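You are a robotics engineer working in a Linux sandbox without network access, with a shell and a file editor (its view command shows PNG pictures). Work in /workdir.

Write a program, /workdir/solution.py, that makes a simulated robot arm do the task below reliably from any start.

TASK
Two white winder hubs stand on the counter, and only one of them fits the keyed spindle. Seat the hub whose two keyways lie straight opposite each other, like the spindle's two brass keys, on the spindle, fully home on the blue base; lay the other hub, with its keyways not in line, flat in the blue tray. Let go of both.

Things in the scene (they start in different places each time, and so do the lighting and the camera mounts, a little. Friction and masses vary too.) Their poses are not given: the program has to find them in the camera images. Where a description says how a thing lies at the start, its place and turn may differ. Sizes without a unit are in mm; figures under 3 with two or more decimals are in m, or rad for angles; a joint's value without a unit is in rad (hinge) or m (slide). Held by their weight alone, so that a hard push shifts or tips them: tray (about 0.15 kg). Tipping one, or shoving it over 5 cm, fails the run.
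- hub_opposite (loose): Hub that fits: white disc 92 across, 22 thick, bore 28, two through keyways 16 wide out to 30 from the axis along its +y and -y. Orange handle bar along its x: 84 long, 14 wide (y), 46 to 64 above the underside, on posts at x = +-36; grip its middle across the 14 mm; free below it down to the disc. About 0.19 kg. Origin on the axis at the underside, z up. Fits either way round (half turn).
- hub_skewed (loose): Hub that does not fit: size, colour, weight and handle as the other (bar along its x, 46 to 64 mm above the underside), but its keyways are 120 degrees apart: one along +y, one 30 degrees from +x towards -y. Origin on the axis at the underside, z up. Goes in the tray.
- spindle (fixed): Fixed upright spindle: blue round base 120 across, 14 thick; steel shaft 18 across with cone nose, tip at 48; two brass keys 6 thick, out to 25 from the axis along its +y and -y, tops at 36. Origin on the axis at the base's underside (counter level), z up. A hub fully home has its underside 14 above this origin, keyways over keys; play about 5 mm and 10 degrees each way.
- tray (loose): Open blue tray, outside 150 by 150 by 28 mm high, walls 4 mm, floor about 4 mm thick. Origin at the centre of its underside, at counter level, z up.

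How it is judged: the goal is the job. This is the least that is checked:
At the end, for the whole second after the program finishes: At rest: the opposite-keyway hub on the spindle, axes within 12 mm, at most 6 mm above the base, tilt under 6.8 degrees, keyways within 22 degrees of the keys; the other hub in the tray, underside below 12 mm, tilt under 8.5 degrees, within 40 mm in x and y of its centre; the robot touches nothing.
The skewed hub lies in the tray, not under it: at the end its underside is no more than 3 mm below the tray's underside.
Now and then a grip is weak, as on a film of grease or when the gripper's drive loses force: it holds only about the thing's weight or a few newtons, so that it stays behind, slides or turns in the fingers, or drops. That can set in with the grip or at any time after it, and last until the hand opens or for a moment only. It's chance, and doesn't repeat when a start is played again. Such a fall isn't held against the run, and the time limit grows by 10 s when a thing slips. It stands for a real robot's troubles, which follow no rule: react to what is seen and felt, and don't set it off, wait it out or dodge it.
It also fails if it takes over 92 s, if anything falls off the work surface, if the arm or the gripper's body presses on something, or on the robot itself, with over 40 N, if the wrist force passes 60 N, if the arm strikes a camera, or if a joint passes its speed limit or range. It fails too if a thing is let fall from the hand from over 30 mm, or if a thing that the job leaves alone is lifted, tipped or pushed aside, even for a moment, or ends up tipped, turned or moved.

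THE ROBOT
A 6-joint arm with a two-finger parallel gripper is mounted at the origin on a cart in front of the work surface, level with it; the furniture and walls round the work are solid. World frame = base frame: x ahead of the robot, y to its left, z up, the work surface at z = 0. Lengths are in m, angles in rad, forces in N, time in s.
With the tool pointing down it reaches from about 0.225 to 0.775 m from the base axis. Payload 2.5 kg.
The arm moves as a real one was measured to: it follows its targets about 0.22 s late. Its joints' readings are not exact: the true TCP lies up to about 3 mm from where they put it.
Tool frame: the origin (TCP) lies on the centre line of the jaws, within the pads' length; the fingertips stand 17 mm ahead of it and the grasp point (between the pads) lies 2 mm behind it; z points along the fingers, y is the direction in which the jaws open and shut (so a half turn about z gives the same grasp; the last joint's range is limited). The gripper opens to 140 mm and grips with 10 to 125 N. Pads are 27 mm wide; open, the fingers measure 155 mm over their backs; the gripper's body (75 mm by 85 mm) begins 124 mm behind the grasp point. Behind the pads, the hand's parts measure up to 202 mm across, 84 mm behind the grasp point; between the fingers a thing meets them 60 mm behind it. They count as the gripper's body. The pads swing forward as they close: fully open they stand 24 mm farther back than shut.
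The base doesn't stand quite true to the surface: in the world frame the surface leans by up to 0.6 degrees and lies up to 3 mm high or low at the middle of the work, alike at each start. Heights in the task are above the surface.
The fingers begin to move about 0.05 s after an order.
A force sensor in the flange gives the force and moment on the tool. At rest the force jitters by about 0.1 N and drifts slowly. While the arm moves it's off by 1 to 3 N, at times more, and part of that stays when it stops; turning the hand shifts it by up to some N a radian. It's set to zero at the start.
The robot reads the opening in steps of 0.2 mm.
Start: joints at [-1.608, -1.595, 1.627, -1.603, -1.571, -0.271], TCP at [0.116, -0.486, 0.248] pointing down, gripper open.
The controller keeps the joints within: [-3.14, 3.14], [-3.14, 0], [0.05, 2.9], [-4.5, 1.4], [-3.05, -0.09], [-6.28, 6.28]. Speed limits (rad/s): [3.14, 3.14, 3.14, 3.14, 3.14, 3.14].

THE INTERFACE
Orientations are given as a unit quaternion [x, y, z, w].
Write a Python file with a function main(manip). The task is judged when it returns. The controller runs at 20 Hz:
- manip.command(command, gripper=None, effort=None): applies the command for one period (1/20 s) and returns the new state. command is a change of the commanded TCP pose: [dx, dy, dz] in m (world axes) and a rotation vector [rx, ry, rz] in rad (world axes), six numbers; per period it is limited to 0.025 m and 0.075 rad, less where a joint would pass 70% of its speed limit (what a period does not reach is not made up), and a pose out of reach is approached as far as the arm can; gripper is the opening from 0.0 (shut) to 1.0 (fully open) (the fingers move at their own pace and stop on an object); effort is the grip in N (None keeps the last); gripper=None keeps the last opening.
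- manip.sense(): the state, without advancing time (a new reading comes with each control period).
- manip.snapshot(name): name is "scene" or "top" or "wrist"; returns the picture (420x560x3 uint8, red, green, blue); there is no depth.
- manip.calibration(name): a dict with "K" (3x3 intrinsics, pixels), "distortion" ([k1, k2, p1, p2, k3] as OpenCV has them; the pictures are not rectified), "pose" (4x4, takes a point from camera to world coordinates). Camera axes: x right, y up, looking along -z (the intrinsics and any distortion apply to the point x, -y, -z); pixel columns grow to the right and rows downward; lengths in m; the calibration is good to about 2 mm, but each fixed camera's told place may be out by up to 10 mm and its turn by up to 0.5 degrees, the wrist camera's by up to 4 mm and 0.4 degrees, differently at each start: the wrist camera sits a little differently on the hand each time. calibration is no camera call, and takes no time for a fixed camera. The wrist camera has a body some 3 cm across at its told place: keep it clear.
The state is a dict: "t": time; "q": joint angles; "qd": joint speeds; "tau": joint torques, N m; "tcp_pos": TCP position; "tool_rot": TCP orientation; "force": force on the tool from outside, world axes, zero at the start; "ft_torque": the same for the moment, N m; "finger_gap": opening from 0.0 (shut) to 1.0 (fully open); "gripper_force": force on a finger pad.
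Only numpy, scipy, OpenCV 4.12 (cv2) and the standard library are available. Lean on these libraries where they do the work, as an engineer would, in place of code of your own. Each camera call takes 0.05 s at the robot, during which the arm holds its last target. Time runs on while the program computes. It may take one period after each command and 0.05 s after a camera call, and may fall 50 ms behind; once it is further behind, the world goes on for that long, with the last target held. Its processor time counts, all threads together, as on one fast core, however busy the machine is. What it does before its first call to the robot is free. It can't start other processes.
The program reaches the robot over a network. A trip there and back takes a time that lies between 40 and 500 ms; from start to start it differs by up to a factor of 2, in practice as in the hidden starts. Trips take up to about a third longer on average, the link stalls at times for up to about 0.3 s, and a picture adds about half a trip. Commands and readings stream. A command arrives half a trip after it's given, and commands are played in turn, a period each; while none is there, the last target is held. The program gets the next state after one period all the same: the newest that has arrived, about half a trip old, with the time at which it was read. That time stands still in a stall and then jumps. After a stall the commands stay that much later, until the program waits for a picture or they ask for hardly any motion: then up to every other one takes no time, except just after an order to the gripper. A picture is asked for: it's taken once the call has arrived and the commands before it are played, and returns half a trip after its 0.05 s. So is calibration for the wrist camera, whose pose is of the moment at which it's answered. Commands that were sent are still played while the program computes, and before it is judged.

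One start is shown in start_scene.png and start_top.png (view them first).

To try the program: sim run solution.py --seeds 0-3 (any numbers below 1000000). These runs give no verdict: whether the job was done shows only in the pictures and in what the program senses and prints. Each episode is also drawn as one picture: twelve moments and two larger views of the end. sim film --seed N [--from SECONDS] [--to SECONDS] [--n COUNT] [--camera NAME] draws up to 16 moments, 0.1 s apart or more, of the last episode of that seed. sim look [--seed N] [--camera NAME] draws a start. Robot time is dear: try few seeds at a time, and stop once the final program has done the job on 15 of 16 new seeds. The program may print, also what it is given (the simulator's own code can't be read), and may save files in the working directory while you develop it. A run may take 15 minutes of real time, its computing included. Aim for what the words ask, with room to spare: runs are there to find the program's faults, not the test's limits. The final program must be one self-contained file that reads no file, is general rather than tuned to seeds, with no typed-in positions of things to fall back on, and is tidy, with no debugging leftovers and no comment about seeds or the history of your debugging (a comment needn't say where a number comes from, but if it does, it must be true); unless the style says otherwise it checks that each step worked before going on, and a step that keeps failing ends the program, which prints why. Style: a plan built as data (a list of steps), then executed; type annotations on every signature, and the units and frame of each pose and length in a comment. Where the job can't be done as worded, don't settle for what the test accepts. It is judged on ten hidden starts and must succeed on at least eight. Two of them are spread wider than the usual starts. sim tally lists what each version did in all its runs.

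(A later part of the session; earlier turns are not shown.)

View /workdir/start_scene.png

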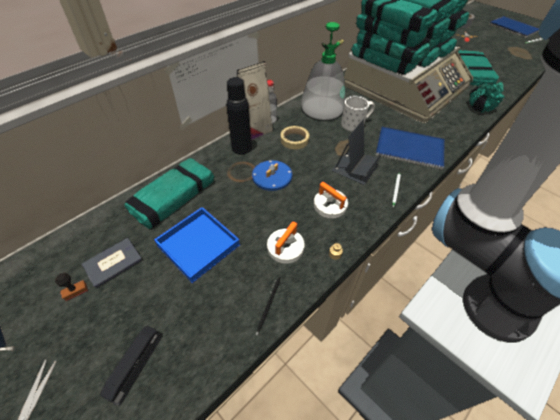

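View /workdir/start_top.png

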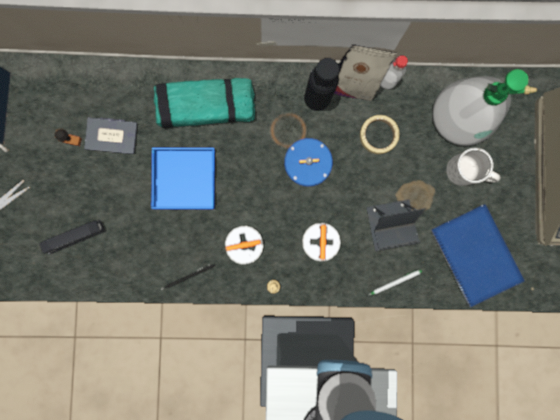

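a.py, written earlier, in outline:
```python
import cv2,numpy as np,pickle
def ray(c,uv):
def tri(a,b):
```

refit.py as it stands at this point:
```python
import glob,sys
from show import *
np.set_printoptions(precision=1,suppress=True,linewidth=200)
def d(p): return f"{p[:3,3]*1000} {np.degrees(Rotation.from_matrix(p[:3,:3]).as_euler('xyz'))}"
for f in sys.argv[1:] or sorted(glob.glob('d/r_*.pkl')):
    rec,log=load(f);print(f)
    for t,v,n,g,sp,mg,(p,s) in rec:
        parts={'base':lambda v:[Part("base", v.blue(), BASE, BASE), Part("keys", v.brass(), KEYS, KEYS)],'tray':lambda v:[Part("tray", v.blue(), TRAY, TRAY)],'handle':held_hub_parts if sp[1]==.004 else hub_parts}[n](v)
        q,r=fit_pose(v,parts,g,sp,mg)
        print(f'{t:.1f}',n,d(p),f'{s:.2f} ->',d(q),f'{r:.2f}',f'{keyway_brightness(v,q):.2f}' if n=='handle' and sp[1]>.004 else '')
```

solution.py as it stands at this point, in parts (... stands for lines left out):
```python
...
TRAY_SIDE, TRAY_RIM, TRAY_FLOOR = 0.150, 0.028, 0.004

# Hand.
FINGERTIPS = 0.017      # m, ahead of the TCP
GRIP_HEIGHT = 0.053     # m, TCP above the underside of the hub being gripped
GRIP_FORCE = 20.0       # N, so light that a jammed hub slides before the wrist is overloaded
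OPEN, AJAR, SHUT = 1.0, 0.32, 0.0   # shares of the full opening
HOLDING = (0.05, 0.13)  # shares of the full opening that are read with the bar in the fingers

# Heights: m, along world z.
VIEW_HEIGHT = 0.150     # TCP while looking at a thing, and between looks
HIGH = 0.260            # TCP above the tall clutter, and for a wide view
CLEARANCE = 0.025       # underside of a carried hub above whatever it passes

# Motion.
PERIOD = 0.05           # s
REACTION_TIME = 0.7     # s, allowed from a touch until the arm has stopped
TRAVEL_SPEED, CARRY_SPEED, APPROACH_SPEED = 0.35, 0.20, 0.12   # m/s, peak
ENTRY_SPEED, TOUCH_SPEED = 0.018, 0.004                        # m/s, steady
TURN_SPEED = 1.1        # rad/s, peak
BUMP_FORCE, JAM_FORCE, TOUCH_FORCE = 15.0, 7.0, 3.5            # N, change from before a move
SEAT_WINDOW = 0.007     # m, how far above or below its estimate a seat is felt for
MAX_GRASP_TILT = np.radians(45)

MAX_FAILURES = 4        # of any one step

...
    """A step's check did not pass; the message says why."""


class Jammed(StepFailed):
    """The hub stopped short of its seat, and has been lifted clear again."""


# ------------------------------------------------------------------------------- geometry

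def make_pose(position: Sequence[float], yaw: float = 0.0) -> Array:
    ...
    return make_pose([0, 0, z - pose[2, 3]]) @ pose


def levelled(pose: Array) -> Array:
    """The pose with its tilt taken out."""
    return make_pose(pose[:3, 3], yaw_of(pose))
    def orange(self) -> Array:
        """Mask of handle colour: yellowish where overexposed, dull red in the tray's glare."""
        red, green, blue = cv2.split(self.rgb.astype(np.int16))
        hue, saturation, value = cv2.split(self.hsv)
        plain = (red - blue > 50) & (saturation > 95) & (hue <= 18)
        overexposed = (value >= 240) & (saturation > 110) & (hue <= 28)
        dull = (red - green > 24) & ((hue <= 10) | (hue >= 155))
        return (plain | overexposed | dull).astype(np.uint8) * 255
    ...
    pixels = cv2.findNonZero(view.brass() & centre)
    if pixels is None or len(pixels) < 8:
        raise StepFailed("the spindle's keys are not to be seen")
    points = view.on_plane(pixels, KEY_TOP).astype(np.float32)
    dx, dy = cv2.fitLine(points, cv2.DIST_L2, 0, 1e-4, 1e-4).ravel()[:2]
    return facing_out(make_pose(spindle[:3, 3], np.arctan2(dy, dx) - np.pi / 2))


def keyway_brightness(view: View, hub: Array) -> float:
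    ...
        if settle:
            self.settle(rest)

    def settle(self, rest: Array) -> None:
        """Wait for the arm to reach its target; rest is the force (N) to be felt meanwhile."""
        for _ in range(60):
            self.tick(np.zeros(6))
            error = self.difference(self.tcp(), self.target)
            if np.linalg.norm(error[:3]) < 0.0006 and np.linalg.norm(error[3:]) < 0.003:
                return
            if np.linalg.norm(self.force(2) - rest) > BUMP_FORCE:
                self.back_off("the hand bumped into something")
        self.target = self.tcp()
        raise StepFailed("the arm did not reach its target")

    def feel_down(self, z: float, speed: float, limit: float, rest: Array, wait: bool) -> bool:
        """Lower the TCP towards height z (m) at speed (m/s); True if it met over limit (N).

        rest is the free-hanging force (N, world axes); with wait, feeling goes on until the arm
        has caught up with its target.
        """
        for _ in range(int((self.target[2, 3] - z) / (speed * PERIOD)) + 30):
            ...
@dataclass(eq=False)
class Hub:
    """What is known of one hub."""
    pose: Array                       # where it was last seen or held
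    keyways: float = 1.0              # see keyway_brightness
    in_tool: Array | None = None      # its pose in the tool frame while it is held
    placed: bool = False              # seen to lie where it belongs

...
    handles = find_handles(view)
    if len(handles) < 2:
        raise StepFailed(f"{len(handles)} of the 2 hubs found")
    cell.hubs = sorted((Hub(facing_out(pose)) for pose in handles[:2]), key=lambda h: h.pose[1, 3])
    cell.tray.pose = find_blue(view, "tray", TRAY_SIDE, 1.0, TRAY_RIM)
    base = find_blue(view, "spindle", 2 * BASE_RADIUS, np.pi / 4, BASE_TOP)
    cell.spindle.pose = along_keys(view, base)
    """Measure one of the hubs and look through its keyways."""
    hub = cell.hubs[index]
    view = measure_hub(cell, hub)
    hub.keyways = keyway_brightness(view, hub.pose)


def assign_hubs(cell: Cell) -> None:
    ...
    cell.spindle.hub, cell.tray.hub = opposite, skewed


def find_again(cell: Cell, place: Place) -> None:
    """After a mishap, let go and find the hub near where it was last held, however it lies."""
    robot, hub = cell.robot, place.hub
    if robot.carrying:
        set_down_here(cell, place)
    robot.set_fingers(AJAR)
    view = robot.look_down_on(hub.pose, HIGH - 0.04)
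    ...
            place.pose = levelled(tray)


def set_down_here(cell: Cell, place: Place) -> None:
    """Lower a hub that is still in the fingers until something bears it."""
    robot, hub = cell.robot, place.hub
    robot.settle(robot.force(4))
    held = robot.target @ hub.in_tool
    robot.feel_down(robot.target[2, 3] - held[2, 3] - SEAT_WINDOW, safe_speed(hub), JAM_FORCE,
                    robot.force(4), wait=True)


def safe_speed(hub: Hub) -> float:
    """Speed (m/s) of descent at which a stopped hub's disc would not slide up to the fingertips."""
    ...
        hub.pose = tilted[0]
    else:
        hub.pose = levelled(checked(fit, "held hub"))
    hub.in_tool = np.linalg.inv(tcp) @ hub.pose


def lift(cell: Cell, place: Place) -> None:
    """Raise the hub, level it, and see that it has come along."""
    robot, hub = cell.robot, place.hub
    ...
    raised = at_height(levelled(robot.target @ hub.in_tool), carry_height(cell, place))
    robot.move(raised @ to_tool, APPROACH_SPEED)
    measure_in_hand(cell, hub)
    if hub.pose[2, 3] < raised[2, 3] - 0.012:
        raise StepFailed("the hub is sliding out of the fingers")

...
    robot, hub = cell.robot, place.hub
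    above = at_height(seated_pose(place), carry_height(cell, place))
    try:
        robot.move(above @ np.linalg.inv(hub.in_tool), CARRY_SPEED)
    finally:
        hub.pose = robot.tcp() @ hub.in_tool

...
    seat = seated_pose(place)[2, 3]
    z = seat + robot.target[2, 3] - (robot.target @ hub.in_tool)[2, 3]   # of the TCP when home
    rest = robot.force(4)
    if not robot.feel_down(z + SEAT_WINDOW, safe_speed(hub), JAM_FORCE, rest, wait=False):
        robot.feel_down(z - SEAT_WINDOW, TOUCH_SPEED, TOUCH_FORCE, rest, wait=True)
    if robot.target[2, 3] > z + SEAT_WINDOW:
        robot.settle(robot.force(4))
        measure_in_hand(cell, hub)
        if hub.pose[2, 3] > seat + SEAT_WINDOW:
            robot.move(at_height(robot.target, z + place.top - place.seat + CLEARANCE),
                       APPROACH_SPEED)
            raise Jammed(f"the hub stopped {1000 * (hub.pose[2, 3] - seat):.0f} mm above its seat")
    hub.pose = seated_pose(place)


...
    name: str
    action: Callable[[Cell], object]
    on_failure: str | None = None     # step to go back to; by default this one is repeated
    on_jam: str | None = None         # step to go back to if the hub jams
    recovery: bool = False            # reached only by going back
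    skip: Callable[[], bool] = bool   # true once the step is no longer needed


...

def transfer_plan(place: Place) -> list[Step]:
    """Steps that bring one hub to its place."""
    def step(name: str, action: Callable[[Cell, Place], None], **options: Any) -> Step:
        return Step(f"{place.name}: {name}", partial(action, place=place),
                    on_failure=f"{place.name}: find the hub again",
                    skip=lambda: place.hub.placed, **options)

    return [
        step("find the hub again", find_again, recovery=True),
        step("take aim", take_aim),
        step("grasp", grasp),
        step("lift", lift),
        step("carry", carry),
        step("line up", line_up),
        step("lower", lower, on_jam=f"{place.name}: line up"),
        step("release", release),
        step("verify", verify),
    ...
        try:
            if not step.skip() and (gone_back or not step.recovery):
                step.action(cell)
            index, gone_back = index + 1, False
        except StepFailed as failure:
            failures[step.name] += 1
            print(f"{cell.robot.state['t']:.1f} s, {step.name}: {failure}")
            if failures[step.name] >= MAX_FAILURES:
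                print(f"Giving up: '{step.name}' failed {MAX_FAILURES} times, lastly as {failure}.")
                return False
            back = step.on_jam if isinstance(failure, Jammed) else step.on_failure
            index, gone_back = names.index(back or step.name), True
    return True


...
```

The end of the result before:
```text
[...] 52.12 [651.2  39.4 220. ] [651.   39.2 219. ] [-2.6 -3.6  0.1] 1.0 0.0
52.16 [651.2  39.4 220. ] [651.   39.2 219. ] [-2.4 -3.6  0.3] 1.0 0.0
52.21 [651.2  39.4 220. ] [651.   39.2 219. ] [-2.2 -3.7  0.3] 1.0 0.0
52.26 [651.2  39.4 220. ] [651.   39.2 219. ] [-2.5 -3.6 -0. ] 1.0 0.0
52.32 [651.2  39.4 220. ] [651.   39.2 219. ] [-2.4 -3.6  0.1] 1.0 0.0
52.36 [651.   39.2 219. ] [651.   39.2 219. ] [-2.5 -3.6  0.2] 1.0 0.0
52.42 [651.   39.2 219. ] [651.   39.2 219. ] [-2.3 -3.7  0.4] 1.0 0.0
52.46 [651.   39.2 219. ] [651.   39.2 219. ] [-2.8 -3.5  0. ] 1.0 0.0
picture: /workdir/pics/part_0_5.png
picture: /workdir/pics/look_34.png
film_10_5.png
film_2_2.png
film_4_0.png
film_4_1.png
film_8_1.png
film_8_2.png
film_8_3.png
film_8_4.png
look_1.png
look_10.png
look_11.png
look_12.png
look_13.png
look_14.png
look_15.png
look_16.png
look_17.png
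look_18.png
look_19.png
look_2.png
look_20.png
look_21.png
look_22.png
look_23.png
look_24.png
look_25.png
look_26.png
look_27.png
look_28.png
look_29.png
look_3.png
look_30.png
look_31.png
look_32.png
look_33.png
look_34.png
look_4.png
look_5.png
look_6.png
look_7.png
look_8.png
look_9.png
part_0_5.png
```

View /workdir/pics/part_0_5.png

```bash
cd /workdir; cat > top.py <<'E'
import pickle,numpy as np,cv2,glob
from solution import *
np.set_printoptions(precision=0,suppress=True,linewidth=200)
c=pickle.load(open('d/p0.pkl','rb'))['top'][1]
tiles=[]
for i in [*range(1,9),*range(11,35)]:
    im=cv2.imread(f'pics/look_{i}.png'); v=View(np.ascontiguousarray(im[...,::-1]),c,c['pose'])
    H=find_handles(v)
    try:
        tr=find_blue(v,'t',TRAY_SIDE,1,TRAY_RIM); sp=along_keys(v,find_blue(v,'s',.12,np.pi/4,BASE_TOP))
    except StepFailed as e: print(i,e); continue
    print(i,len(H),[h[:2,3]*1000 for h in H],tr[:2,3]*1000,sp[:2,3]*1000,round(np.degrees(yaw_of(sp))))
    o=im.copy()
    if i==6: cv2.imwrite('m6.png',cv2.resize(np.hstack([im,cv2.cvtColor(v.orange(),8),cv2.cvtColor(v.white(),8)]),None,fx=1.5,fy=1.5,interpolation=0))
    for p,P in [(h,HANDLE) for h in H]+[(tr,TRAY),(sp,KEYS)]:
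        cv2.polylines(o,[cv2.convexHull(v.pixels(transform(p,P)).round().astype(np.int32))],True,(0,255,0),1)
    tiles.append(o[80:320,90:430])
while len(tiles)%6: tiles.append(0*tiles[0])
cv2.imwrite('m.png',np.vstack([np.hstack(tiles[i:i+6]) for i in range(0,len(tiles),6)]))
E
python3 top.py
```

View /workdir/m6.png

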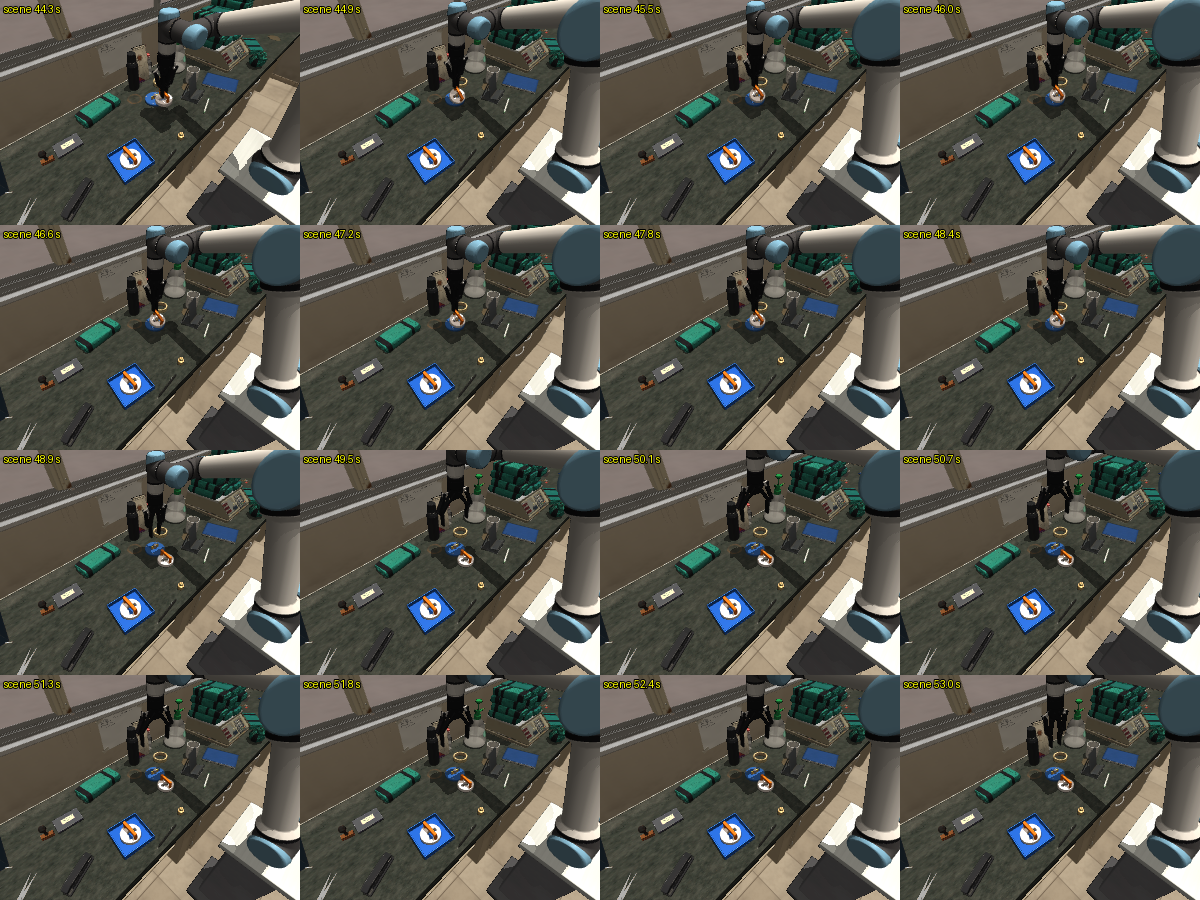

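```text
1 2 [array([414.,  83.]), array([443., 196.])] [477. 466.] [641. 124.] 26
2 2 [array([367., 236.]), array([475., 149.])] [518. 352.] [605.  56.] -22
3 2 [array([460., 118.]), array([399., 284.])] [587. 371.] [662.  15.] 5
4 2 [array([489., 213.]), array([412.,  45.])] [380. 459.] [567.  75.] -23
5 2 [array([424., 116.]), array([522., 191.])] [422. 399.] [618.  46.] -12
6 1 [array([436., 245.])] [548. 428.] [630. -10.] -9
7 2 [array([417.,  11.]), array([530., 315.])] [400. 461.] [560.  73.] -16
8 2 [array([366., 199.]), array([477., 129.])] [528. 456.] [662. 143.] 17
11 2 [array([394., 149.]), array([443.,  12.])] [588. 324.] [547. 110.] 15
12 2 [array([477.,  61.]), array([527., 312.])] [483. 459.] [647. 146.] -20
13 2 [array([430., 133.]), array([386., 309.])] [570. 346.] [536. -29.] -28
14 2 [array([407.,  59.]), array([420., 235.])] [463. 379.] [610. 269.] -21
15 2 [array([443., 123.]), array([427.,  -4.])] [534. 418.] [621. 227.] -14
16 3 [array([350., 289.]), array([518., 106.]), array([780.,  -5.])] [507. 402.] [614. -36.] 21
17 2 [array([439., 207.]), array([567., 139.])] [458. 418.] [676.  35.] -27
18 2 [array([425., 128.]), array([520., 265.])] [542. 432.] [513.  29.] -9
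19 2 [array([419., 211.]), array([437.,  14.])] [536. 411.] [573. -10.] -7
20 2 [array([371., 235.]), array([469., 123.])] [490. 363.] [591. 168.] -24
21 2 [array([491., 120.]), array([407.,  21.])] [377. 458.] [660. 157.] -25
22 2 [array([449., 169.]), array([426.,   4.])] [472. 462.] [565.  30.] 1
23 2 [array([361., 256.]), array([484.,  -1.])] [519. 422.] [558. 154.] -26
24 2 [array([426.,  16.]), array([365., 221.])] [496. 376.] [592.  49.] 6
25 2 [array([378., 318.]), array([443., 182.])] [542. 334.] [537.  85.] -25
26 0 [] [537. 404.] [635. -27.] -1
27 2 [array([451., 244.]), array([447.,  58.])] [446. 428.] [625.  71.] -9
28 2 [array([485., 164.]), array([373., 227.])] [582. 369.] [666.  93.] 11
29 2 [array([442., 198.]), array([535.,  74.])] [468. 356.] [669.  27.] -12
30 2 [array([558., 283.]), array([422.,   3.])] [470. 471.] [534. 117.] -26
31 2 [array([388., -17.]), array([506., 202.])] [508. 391.] [579.  83.] -14
32 2 [array([419., 287.]), array([487., -14.])] [530. 422.] [624. 172.] 4
33 2 [array([437.,  94.]), array([421., 305.])] [489. 444.] [615.   7.] 0
34 0 [] [457. 448.] [647.  60.] -11
```

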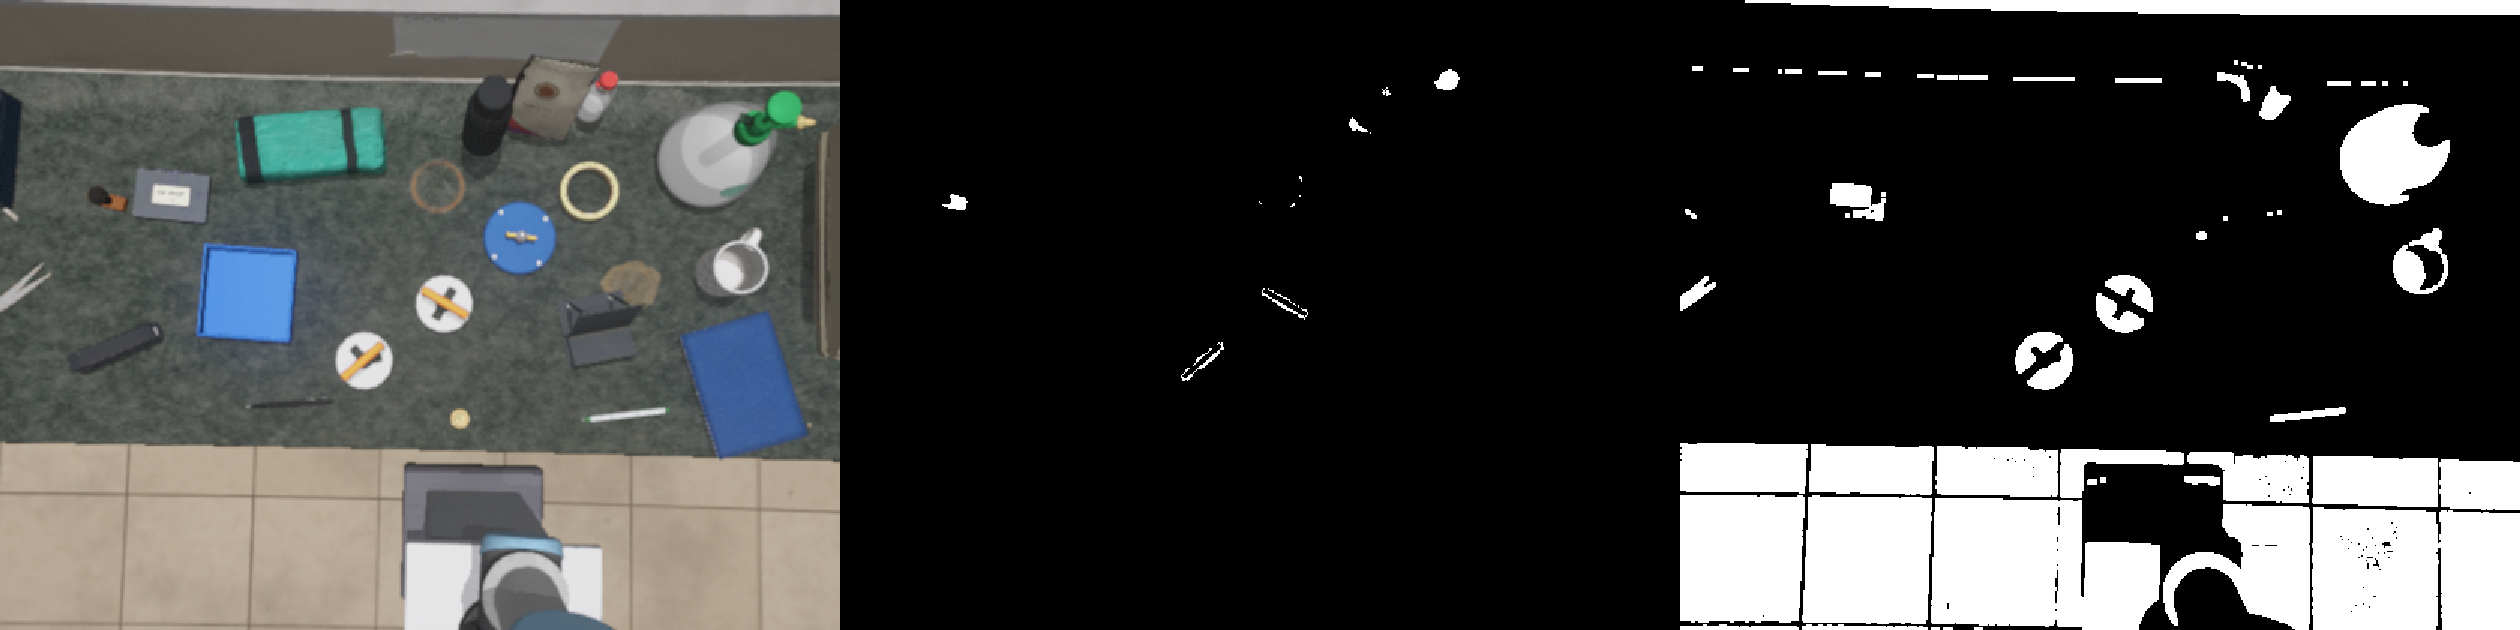

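```bash
cd /workdir; python3 - <<'E'
import re
s=open('solution.py').read()
def rep(a,b):
    global s
    assert s.count(a)==1,a
    s=s.replace(a,b)
def repdef(name,new,indent=''):
    global s
    m=re.search(r'^%sdef %s\(.*?(?=\n\n%s)'%(indent,name,'\n' if not indent else '(?:    def |    @|\n)'),s,re.S|re.M); assert m,name
    s=s[:m.start()]+new.strip('\n')+s[m.end()+(0 if new else 3):]
rep("overexposed = (value >= 240) & (saturation > 110) & (hue <= 28)","overexposed = (red - blue > 95) & (saturation > 115) & (hue <= 28)")
rep("hue, saturation, value = cv2.split(self.hsv)","hue, saturation, _ = cv2.split(self.hsv)")
rep('''class Jammed(StepFailed):
    """The hub stopped short of its seat, and has been lifted clear again."""


''','')
rep("FINGERTIPS = 0.017      # m, ahead of the TCP\n","")
rep("REACTION_TIME = 0.7     # s, allowed from a touch until the arm has stopped\n","")
rep("MAX_GRASP_TILT = np.radians(45)\n","")
rep("is bar in the fingers" if 0 else "with the bar in the fingers\n","""with the bar in the fingers
MAX_GRASP_TILT = np.radians(45)     # of a fallen hub that can still be picked up
MAX_HELD_TILT = np.radians(12)      # of a held hub; beyond it the hub is gripped anew
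MAX_SLIDE = 0.012       # m, of a hub down the fingers on lifting; beyond it likewise
""")
repdef('safe_speed','')
rep("safe_speed(hub), JAM_FORCE, rest","ENTRY_SPEED, JAM_FORCE, rest")
repdef('find_handles','''
def long_axis(points: Array) -> Array:
    """Upright pose on the counter whose x runs through a cloud of world x, y (m) lengthwise."""
    centre, axes = cv2.PCACompute(points, None)
    return make_pose([*centre[0], 0.0], np.arctan2(axes[0, 1], axes[0, 0]))


def find_handles(view: View) -> list[Array]:
    """Upright hub poses under the handle-sized orange patches, those on most white first."""
    white, found = view.white(), []
    count, labels, stats, _ = cv2.connectedComponentsWithStats(view.orange())
    for label in range(1, count):
        if stats[label, cv2.CC_STAT_AREA] < 60:
            continue
        points = view.on_plane(cv2.findNonZero(cv2.compare(labels, label, cv2.CMP_EQ)), BAR_TOP)
        pose = long_axis(points)
        length, width = np.ptp(points @ pose[:2, :2], axis=0)
        whiteness = np.mean(view.sample(white, transform(pose, ring(0.036, DISC_TOP))) > 0)
        if 0.6 < length / BAR_LENGTH < 1.6 and width < 0.8 * length and whiteness > 0.25:
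            found.append((whiteness, pose))
    return [pose for _, pose in sorted(found, key=lambda item: -item[0])]
''')
rep('''    points = view.on_plane(pixels, KEY_TOP).astype(np.float32)
    dx, dy = cv2.fitLine(points, cv2.DIST_L2, 0, 1e-4, 1e-4).ravel()[:2]
    return facing_out(make_pose(spindle[:3, 3], np.arctan2(dy, dx) - np.pi / 2))
''','''    keys = long_axis(view.on_plane(pixels, KEY_TOP))
    return facing_out(make_pose(spindle[:3, 3], yaw_of(keys) - np.pi / 2))
''')
repdef('settle','''
    def settle(self, rest: Array) -> None:
        """Wait for the arm to reach its target; rest is the force (N) to be felt meanwhile.

        A target that is missed although nothing pushes back is out of reach, and is given up.
        """
        for _ in range(50):
            self.tick(np.zeros(6))
            error = self.difference(self.tcp(), self.target)
            if np.linalg.norm(error[:3]) < 0.0006 and np.linalg.norm(error[3:]) < 0.003:
                return
            if np.linalg.norm(self.force(2) - rest) > BUMP_FORCE:
                self.back_off("the hand bumped into something")
        if np.linalg.norm(self.force(4) - rest) > TOUCH_FORCE:
            self.back_off("something holds the hand back")
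        self.target = self.tcp()
''','    ')
rep('''    pose: Array                       # where it was last seen or held
''','''    pose: Array                       # where it was last seen or held
    start: Array                      # where it first stood, a spot known to be clear
''')
rep('''    cell.hubs = sorted((Hub(facing_out(pose)) for pose in handles[:2]), key=lambda h: h.pose[1, 3])
''','''    cell.hubs = [Hub(pose, pose) for pose in sorted(handles[:2], key=lambda pose: pose[1, 3])]
''')
rep('''    hub.keyways = keyway_brightness(view, hub.pose)
''','''    hub.start, hub.keyways = hub.pose, keyway_brightness(view, hub.pose)
''')
repdef('set_down_here','')
repdef('find_again','''
def put_back(cell: Cell, place: Place) -> None:
    """Free the hand: a hub that it still holds is set down where it first stood."""
    robot, hub = cell.robot, place.hub
    if robot.carrying:
        away = hub.start[:3, 3] - (robot.target @ hub.in_tool)[:3, 3]
        if np.linalg.norm(away[:2]) > 0.01:
            robot.rise(VIEW_HEIGHT + CLEARANCE)
        robot.move(make_pose([*away[:2], 0.0]) @ robot.target, CARRY_SPEED, settle=False)
        z = hub.start[2, 3] + GRIP_HEIGHT   # of the TCP, had the hub not slid
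        robot.move(at_height(robot.target, z + 0.045), APPROACH_SPEED)
        robot.feel_down(z - 2 * SEAT_WINDOW, ENTRY_SPEED, JAM_FORCE, robot.force(4), wait=True)
    robot.set_fingers(AJAR)


def find_again(cell: Cell, place: Place) -> None:
    """Find the hub after a mishap, however it lies: under the hand, or back along its way."""
    robot, hub = cell.robot, place.hub
    hand, other = levelled(robot.target), cell.other(hub).pose
    for share in (0.0, 0.5, 1.0):
        spot = make_pose(share * (hub.start - hand)[:3, 3]) @ hand
        view = robot.look_down_on(spot, WIDE_VIEW_HEIGHT)
        handles = [pose for pose in find_handles(view) if level_distance(pose, other) > 0.035]
        if handles:
            break
    else:
        raise StepFailed("the hub is nowhere to be seen")
    hub.pose, _ = fit_pose(view, hub_parts(view), at_height(handles[0], BASE_TOP),
                           (0.04, 0.04, 0.02, 0.5, 0.5, 0.3), (36, 24, 12, 5))
    if level_distance(hub.pose, cell.tray.pose) < TRAY_SIDE:   # it may have shifted the tray
        tray, explained = fit_tray(view, cell.tray.pose)
        if explained > 0.6:
            cell.tray.pose = levelled(tray)
''')
rep('''def levelled(''','''def level_distance(one: Array, another: Array) -> float:
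    """Distance (m) between two poses, heights apart."""
    return float(np.linalg.norm((one - another)[:2, 3]))


def levelled(''')
rep("HIGH = 0.260            # TCP above the tall clutter, and for a wide view\n","WIDE_VIEW_HEIGHT = 0.220    # TCP while looking for a fallen hub\nHIGH = 0.260            # TCP above the tall clutter\n")
rep('''    hub.in_tool = np.linalg.inv(tcp) @ hub.pose
''','''    hub.in_tool = np.linalg.inv(tcp) @ hub.pose
    if tilt_of(hub.pose) > MAX_HELD_TILT:
        raise StepFailed("the hub has turned in the fingers")
''')
rep("raised[2, 3] - 0.012","raised[2, 3] - MAX_SLIDE")
rep('''    try:
        robot.move(above @ np.linalg.inv(hub.in_tool), CARRY_SPEED)
    finally:
        hub.pose = robot.tcp() @ hub.in_tool
''','''    robot.move(above @ np.linalg.inv(hub.in_tool), CARRY_SPEED)
''')
rep('''            robot.move(at_height(robot.target, z + place.top - place.seat + CLEARANCE),
                       APPROACH_SPEED)
            raise Jammed(f"the hub stopped {1000 * (hub.pose[2, 3] - seat):.0f} mm above its seat")
''','''            raise StepFailed(f"the hub stuck {1000 * (hub.pose[2, 3] - seat):.0f} mm above its seat")
''')
rep('''    on_jam: str | None = None         # step to go back to if the hub jams
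    recovery: bool = False            # reached only by going back
''','''    recovery: bool = False            # run only after a failure
''')
rep('''    def step(name: str, action: Callable[[Cell, Place], None], **options: Any) -> Step:
        return Step(f"{place.name}: {name}", partial(action, place=place),
                    on_failure=f"{place.name}: find the hub again",
                    skip=lambda: place.hub.placed, **options)
''','''    def step(name: str, action: Callable[[Cell, Place], None], recovery: bool = False) -> Step:
        return Step(f"{place.name}: {name}", partial(action, place=place),
                    f"{place.name}: free the hand", recovery, lambda: place.hub.placed)
''')
rep('''        step("find the hub again"''','''        step("free the hand", put_back, recovery=True),
        step("find the hub again"''')
rep('''lower, on_jam=f"{place.name}: line up")''','lower)')
rep('''            index, gone_back = index + 1, False
''','''            index, recovering = index + 1, recovering and step.recovery
''')
rep('''            back = step.on_jam if isinstance(failure, Jammed) else step.on_failure
            index, gone_back = names.index(back or step.name), True
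''','''            index, recovering = names.index(step.on_failure or step.name), True
''')
s=s.replace('gone_back','recovering')
open('solution.py','w').write(s)
E
python3 top.py | cut -c1-120; python3 refit.py d/r_2140* d/r_214193988.pkl| cut -c1-170 | grep handle
```

View /workdir/m.png

```text
1 2 [array([415.,  84.]), array([443., 197.])] [477. 466.] [641. 124.] 26
2 2 [array([475., 148.]), array([367., 235.])] [518. 352.] [605.  56.] -22
3 2 [array([460., 119.]), array([400., 282.])] [587. 371.] [662.  15.] 5
4 2 [array([489., 211.]), array([412.,  45.])] [380. 459.] [567.  75.] -23
5 2 [array([522., 192.]), array([424., 116.])] [422. 399.] [618.  46.] -12
6 2 [array([437., 245.]), array([525., 116.])] [548. 428.] [630. -10.] -9
7 2 [array([530., 314.]), array([418.,  12.])] [400. 461.] [560.  73.] -16
8 2 [array([367., 198.]), array([477., 130.])] [528. 456.] [662. 143.] 17
11 2 [array([394., 150.]), array([443.,  13.])] [588. 324.] [547. 110.] 15
12 2 [array([477.,  62.]), array([527., 313.])] [483. 459.] [647. 146.] -20
13 2 [array([429., 134.]), array([386., 310.])] [570. 346.] [536. -29.] -28
14 2 [array([421., 235.]), array([407.,  59.])] [463. 379.] [610. 269.] -21
15 2 [array([444., 123.]), array([427.,  -3.])] [534. 418.] [621. 227.] -14
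16 2 [array([351., 289.]), array([518., 106.])] [507. 402.] [614. -36.] 21
17 2 [array([568., 139.]), array([439., 207.])] [458. 418.] [676.  35.] -27
18 2 [array([425., 127.]), array([519., 265.])] [542. 432.] [513.  29.] -9
19 2 [array([437.,  15.]), array([420., 210.])] [536. 411.] [573. -10.] -7
20 2 [array([470., 122.]), array([372., 234.])] [490. 363.] [591. 168.] -24
21 2 [array([491., 120.]), array([408.,  21.])] [377. 458.] [660. 157.] -25
22 2 [array([450., 168.]), array([427.,   5.])] [472. 462.] [565.  30.] 1
23 2 [array([484.,  -0.]), array([362., 255.])] [519. 422.] [558. 154.] -26
24 2 [array([425.,  18.]), array([365., 220.])] [496. 376.] [592.  49.] 6
25 2 [array([378., 318.]), array([443., 182.])] [542. 334.] [537.  85.] -25
26 2 [array([569., 115.]), array([385., 209.])] [537. 404.] [635. -27.] -1
27 2 [array([452., 245.]), array([447.,  59.])] [446. 428.] [625.  71.] -9
28 2 [array([486., 163.]), array([374., 227.])] [582. 369.] [666.  93.] 11
29 2 [array([442., 198.]), array([534.,  74.])] [468. 356.] [669.  27.] -12
30 2 [array([422.,   5.]), array([557., 283.])] [470. 471.] [534. 117.] -26
31 2 [array([506., 202.]), array([389., -16.])] [508. 391.] [579.  83.] -14
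32 2 [array([486., -13.]), array([419., 287.])] [530. 422.] [624. 172.] 4
33 2 [array([436.,  94.]), array([421., 305.])] [489. 444.] [615.   7.] 0
34 2 [array([404., 125.]), array([525., 301.])] [457. 448.] [647.  60.] -11
10.1 handle [378.8 236.   -1.4] [-0.4 -0.8 45.4] 0.99 -> [378.8 236.   -1.4] [-0.4 -0.8 45.4] 0.99 3.42
12.6 handle [486.  148.5   0.4] [ -0.1  -0.8 -19.6] 0.99 -> [486.  148.5   0.5] [ -0.1  -0.8 -19.6] 0.99 0.57
17.1 handle [485.6 147.9  72.2] [  0.   -0.  -19.8] 1.00 -> [485.6 147.8  72.2] [  0.   -0.  -19.8] 1.00 
17.1 handle [485.9 147.7  72.1] [  0.   -0.8 -19.7] 1.00 -> [485.9 147.7  72.1] [  0.   -0.8 -19.8] 1.00 
19.4 handle [618.7  52.7  72.5] [ -0.   -0.  -22.5] 1.00 -> [618.7  52.7  72.5] [ -0.   -0.  -22.5] 1.00 
19.4 handle [619.   52.5  72.4] [ -0.   -0.7 -22.5] 1.00 -> [619.   52.5  72.4] [ -0.   -0.7 -22.5] 1.00 
25.8 handle [619.   52.3  15. ] [ -0.2  -0.9 -22.4] 0.86 -> [619.1  52.2  15.1] [ -0.2  -0.9 -22.5] 0.86 1.31
31.6 handle [379.6 235.8  64. ] [ 0.   0.  45.2] 0.90 -> [379.6 235.8  64. ] [ 0.   0.  45.2] 0.90 
31.6 handle [379.5 235.7  64.1] [ 0.2  0.2 45.3] 0.90 -> [379.5 235.7  64.1] [ 0.2  0.2 45.3] 0.90 
34.1 handle [531.8 356.3  60.5] [ 0.  -0.  45.5] 1.00 -> [531.8 356.3  60.5] [ 0.  -0.  45.5] 1.00 
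34.1 handle [532.  356.6  60.4] [ 0.  -0.7 45.5] 1.00 -> [532.  356.6  60.4] [-0.  -0.6 45.5] 1.00 
40.8 handle [532.5 356.2   2.4] [-0.7 -0.3 45.1] 0.99 -> [532.6 356.3   2.7] [-0.7 -0.5 45.1] 0.99 2.90
11.0 handle [447.  186.8   1. ] [-0.7 -0.7 34.4] 0.86 -> [447.  186.8   1. ] [-0.7 -0.7 34.4] 0.86 2.00
12.8 handle [419.5  72.7   1.4] [-0.4 -0.3 48.3] 1.00 -> [419.6  72.7   1.4] [-0.5 -0.4 48.2] 1.00 1.11
17.8 handle [445.2 188.7  62.7] [-0.   0.  34.8] 0.85 -> [445.2 188.7  62.7] [-0.   0.  34.8] 0.85 
17.8 handle [445.1 188.6  62.8] [-0.1  0.3 34.9] 0.86 -> [445.1 188.6  62.8] [-0.1  0.3 34.9] 0.86 
21.0 handle [481.1 461.   61.7] [ 0.  -0.  34.9] 1.00 -> [481.2 461.   61.8] [-0.  -0.  34.7] 1.00 
21.0 handle [481.6 461.3  61.6] [-0.1 -1.2 34.9] 1.00 -> [481.4 461.2  61.7] [-0.1 -0.6 34.7] 1.00 
28.0 handle [481.3 461.2   1.9] [-0.1 -0.2 34.5] 0.81 -> [481.8 461.4   3.3] [-0.2 -0.4 35. ] 1.00 2.05
34.4 handle [417.3  74.3  73.5] [-0.  -0.  48.6] 0.86 -> [417.3  74.3  73.5] [-0.  -0.  48.6] 0.86 
34.4 handle [418.1  75.   73.7] [-0.2 -2.  48.7] 0.88 -> [418.1  75.   73.6] [-0.2 -2.  48.7] 0.88 
37.4 handle [647.4 114.9  73.8] [-0.  -0.  27.1] 0.92 -> [647.4 115.   73.7] [-0.  -0.  27.1] 0.92 
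37.4 handle [648.2 115.2  73.7] [-0.1 -1.7 27.1] 0.93 -> [648.2 115.2  73.7] [-0.1 -1.7 27.2] 0.93 
44.2 handle [647.7 115.1  15.9] [-0.3 -0.9 27. ] 0.86 -> [647.6 115.1  15.7] [-0.3 -0.9 27. ] 0.86 1.63
13.2 handle [412.1 289.8  -0. ] [ -0.2  -0.6 122.4] 0.99 -> [412.1 289.9   0.1] [ -0.2  -0.5 122.4] 0.99 1.65
17.4 handle [475.3 123.    2.2] [  0.4  -1.  -11.9] 1.00 -> [475.3 123.    2.2] [  0.4  -1.  -11.9] 1.00 0.49
22.2 handle [475.1 123.2  75.3] [  0.   -0.  -11.9] 1.00 -> [475.1 123.2  75.3] [  0.   -0.  -11.9] 1.00 
22.2 handle [475.7 123.2  75.1] [  0.1  -1.2 -11.9] 1.00 -> [475.7 123.2  75.1] [  0.1  -1.2 -11.9] 1.00 
25.1 handle [682.1  17.9  74.6] [ 0.  -0.   5.1] 1.00 -> [682.1  17.9  74.6] [ 0.  -0.   5.1] 1.00 
25.1 handle [682.4  18.   74.6] [ 0.1 -0.6  5.1] 1.00 -> [682.4  18.   74.6] [ 0.1 -0.6  5.2] 1.00 
32.0 handle [683.3  18.1  17.5] [-0.  -1.4  5.3] 0.92 -> [683.3  18.   17.6] [-0.2 -1.4  5.4] 0.90 1.24
39.9 handle [411.8 289.7  65.2] [  0.   -0.  122.6] 1.00 -> [411.8 289.7  65.2] [  0.   -0.  122.6] 1.00 
39.9 handle [411.5 290.3  65.1] [ -0.   -1.3 122.6] 1.00 -> [411.5 290.3  65.1] [ -0.   -1.3 122.6] 1.00 
42.6 handle [601.6 383.3  64.6] [  0.   -0.  122.5] 1.00 -> [601.6 383.3  64.6] [  0.   -0.  122.5] 1.00 
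42.6 handle [601.2 383.8  64.4] [  0.1  -1.2 122.5] 1.00 -> [601.2 383.8  64.4] [  0.1  -1.2 122.5] 1.00 
49.4 handle [602.  382.2   4. ] [  0.1   0.7 122.4] 0.99 -> [601.9 382.3   4.3] [  0.2   0.4 122.5] 0.99 1.62
11.8 handle [535.5 202.3  -4.1] [-0.5 -0.4 92.6] 1.00 -> [535.5 202.8  -3. ] [-0.5 -0.4 92.6] 1.00 1.01
14.0 handle [457.   34.9  -4.2] [-0.3 -0.7 38. ] 0.99 -> [457.   34.9  -4.2] [-0.3 -0.7 38. ] 0.99 2.08
20.4 handle [535.3 202.9  72.2] [ 0.  -0.  92.8] 1.00 -> [535.3 202.9  72.3] [ 0.  -0.  92.8] 1.00 
20.4 handle [535.3 203.7  72. ] [-0.  -1.7 92.9] 1.00 -> [535.3 203.7  72.1] [-0.  -1.7 92.8] 1.00 
24.2 handle [614.4  64.2  70.5] [  0.   -0.  -23.4] 1.00 -> [614.5  64.2  70.6] [  0.   -0.  -23.4] 1.00 
24.2 handle [614.8  64.1  70.4] [  0.   -0.9 -23.4] 1.00 -> [614.9  64.   70.5] [  0.   -0.9 -23.4] 1.00 
31.2 handle [615.   64.3  11.3] [  0.1  -0.5 -23.3] 0.85 -> [615.   64.2  11.5] [ -0.1  -0.5 -23.3] 0.85 1.35
37.2 handle [457.   35.2  59.8] [ 0.  -0.  38.2] 1.00 -> [457.2  35.3  60. ] [ 0.  -0.  38.1] 1.00 
37.2 handle [457.8  35.8  59.6] [ 0.  -1.9 38.2] 1.00 -> [457.9  35.8  59.8] [ 0.  -1.8 38.2] 1.00 
41.6 handle [426.3 452.5  57.7] [ 0.  -0.  38.1] 0.79 -> [426.7 452.8  58.3] [ 0.  -0.  38.2] 1.00 
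41.6 handle [427.6 454.9  56.6] [ -0.4 -13.4  39.1] 0.72 -> [427.2 453.2  58.1] [ 0.  -1.4 38.2] 1.00 
48.5 handle [426.6 452.7  -2.4] [-0.3  0.1 38. ] 0.81 -> [427.2 453.1  -0.9] [-0.4 -0.4 38.4] 0.99 2.49
10.3 handle [547.8 189.1  -2. ] [-0.2 -1.1  0.2] 0.99 -> [547.8 189.1  -2. ] [-0.2 -1.1  0.2] 0.99 2.32
11.8 handle [449.5 109.6  -2.8] [ -0.1  -0.8 -19.8] 1.00 -> [449.5 109.6  -2.8] [ -0.1  -0.8 -19.8] 1.00 0.57
13.3 handle [547.8 189.3  -2.1] [-0.3 -1.   0.2] 0.99 -> [547.8 189.3  -2.1] [-0.3 -1.   0.2] 0.99 2.32
17.7 handle [547.6 188.3  61.3] [ 0.  -0.   0.3] 1.00 -> [547.6 188.3  61.3] [ 0.  -0.   0.3] 1.00 
17.7 handle [548.6 188.3  61.1] [-0.  -2.1  0.3] 1.00 -> [548.6 188.3  61.1] [-0.  -2.1  0.3] 1.00 
21.5 handle [478.6 289.1  11.4] [-21.6   3.1 177.9] 0.83 -> [478.6 289.1  11.4] [-21.6   3.1 177.9] 0.83 1.86
22.9 handle [479.4 289.7  12.8] [21.2 -3.8 -2. ] 0.99 -> [479.4 289.7  12.8] [21.2 -3.8 -2. ] 0.99 1.91
28.0 handle [477.7 277.5  61.5] [-0.   0.  -2.1] 1.00 -> [477.7 277.5  61.5] [-0.   0.  -2.1] 1.00 
28.0 handle [477.5 277.4  61.6] [-0.2  0.5 -2. ] 1.00 -> [477.5 277.4  61.6] [-0.2  0.5 -2. ] 1.00 
29.9 handle [446.5 401.9  60.9] [-0.   0.  -2.1] 1.00 -> [446.5 401.9  60.9] [-0.   0.  -2.1] 1.00 
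29.9 handle [446.4 401.8  60.8] [-0.2  0.2 -2.1] 1.00 -> [446.4 401.8  60.8] [-0.2  0.2 -2.1] 1.00 
36.4 handle [446.9 402.2   1.1] [-0.1 -0.8 -2.3] 0.99 -> [446.9 402.2   1.1] [-0.1 -0.8 -2.3] 0.99 1.96
38.6 handle [449.9 109.4  -1.9] [  0.1  -0.9 -19.8] 0.99 -> [449.9 109.4  -1.9] [  0.1  -0.9 -19.8] 0.99 0.61
43.1 handle [449.4 108.6  72.6] [  0.   -0.  -19.9] 1.00 -> [449.4 108.6  72.6] [  0.   -0.  -19.9] 1.00 
43.1 handle [450.2 108.3  72.4] [ -0.   -1.6 -19.9] 1.00 -> [450.2 108.3  72.4] [ -0.   -1.6 -19.9] 1.00 
53.6 handle [538.5  68.5  -1.3] [ -0.3   1.3 170.6] 1.00 -> [538.5  68.5  -1.3] [ -0.3   1.3 170.6] 1.00 1.12
55.3 handle [539.3  68.7  -1.7] [-0.1 -0.8 -9.4] 0.99 -> [539.3  68.7  -1.7] [-0.1 -0.8 -9.4] 0.99 0.93
59.9 handle [539.1  67.8  72.8] [ 0.  -0.  -9.3] 1.00 -> [539.1  67.8  72.8] [ 0.  -0.  -9.3] 1.00 
59.9 handle [539.9  67.7  72.6] [-0.  -1.6 -9.3] 1.00 -> [539.9  67.7  72.6] [-0.  -1.6 -9.3] 1.00 
61.7 handle [650.8  39.2  71.6] [  0.   -0.  -12.5] 1.00 -> [650.8  39.2  71.6] [  0.   -0.  -12.5] 1.00 
61.7 handle [651.4  39.1  71.4] [  0.   -1.4 -12.5] 1.00 -> [651.4  39.1  71.4] [  0.   -1.4 -12.5] 1.00 
68.3 handle [651.6  39.3  13.3] [  0.1  -1.  -12.5] 0.86 -> [651.6  39.2  13.3] [  0.   -1.  -12.5] 0.85 1.18
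```

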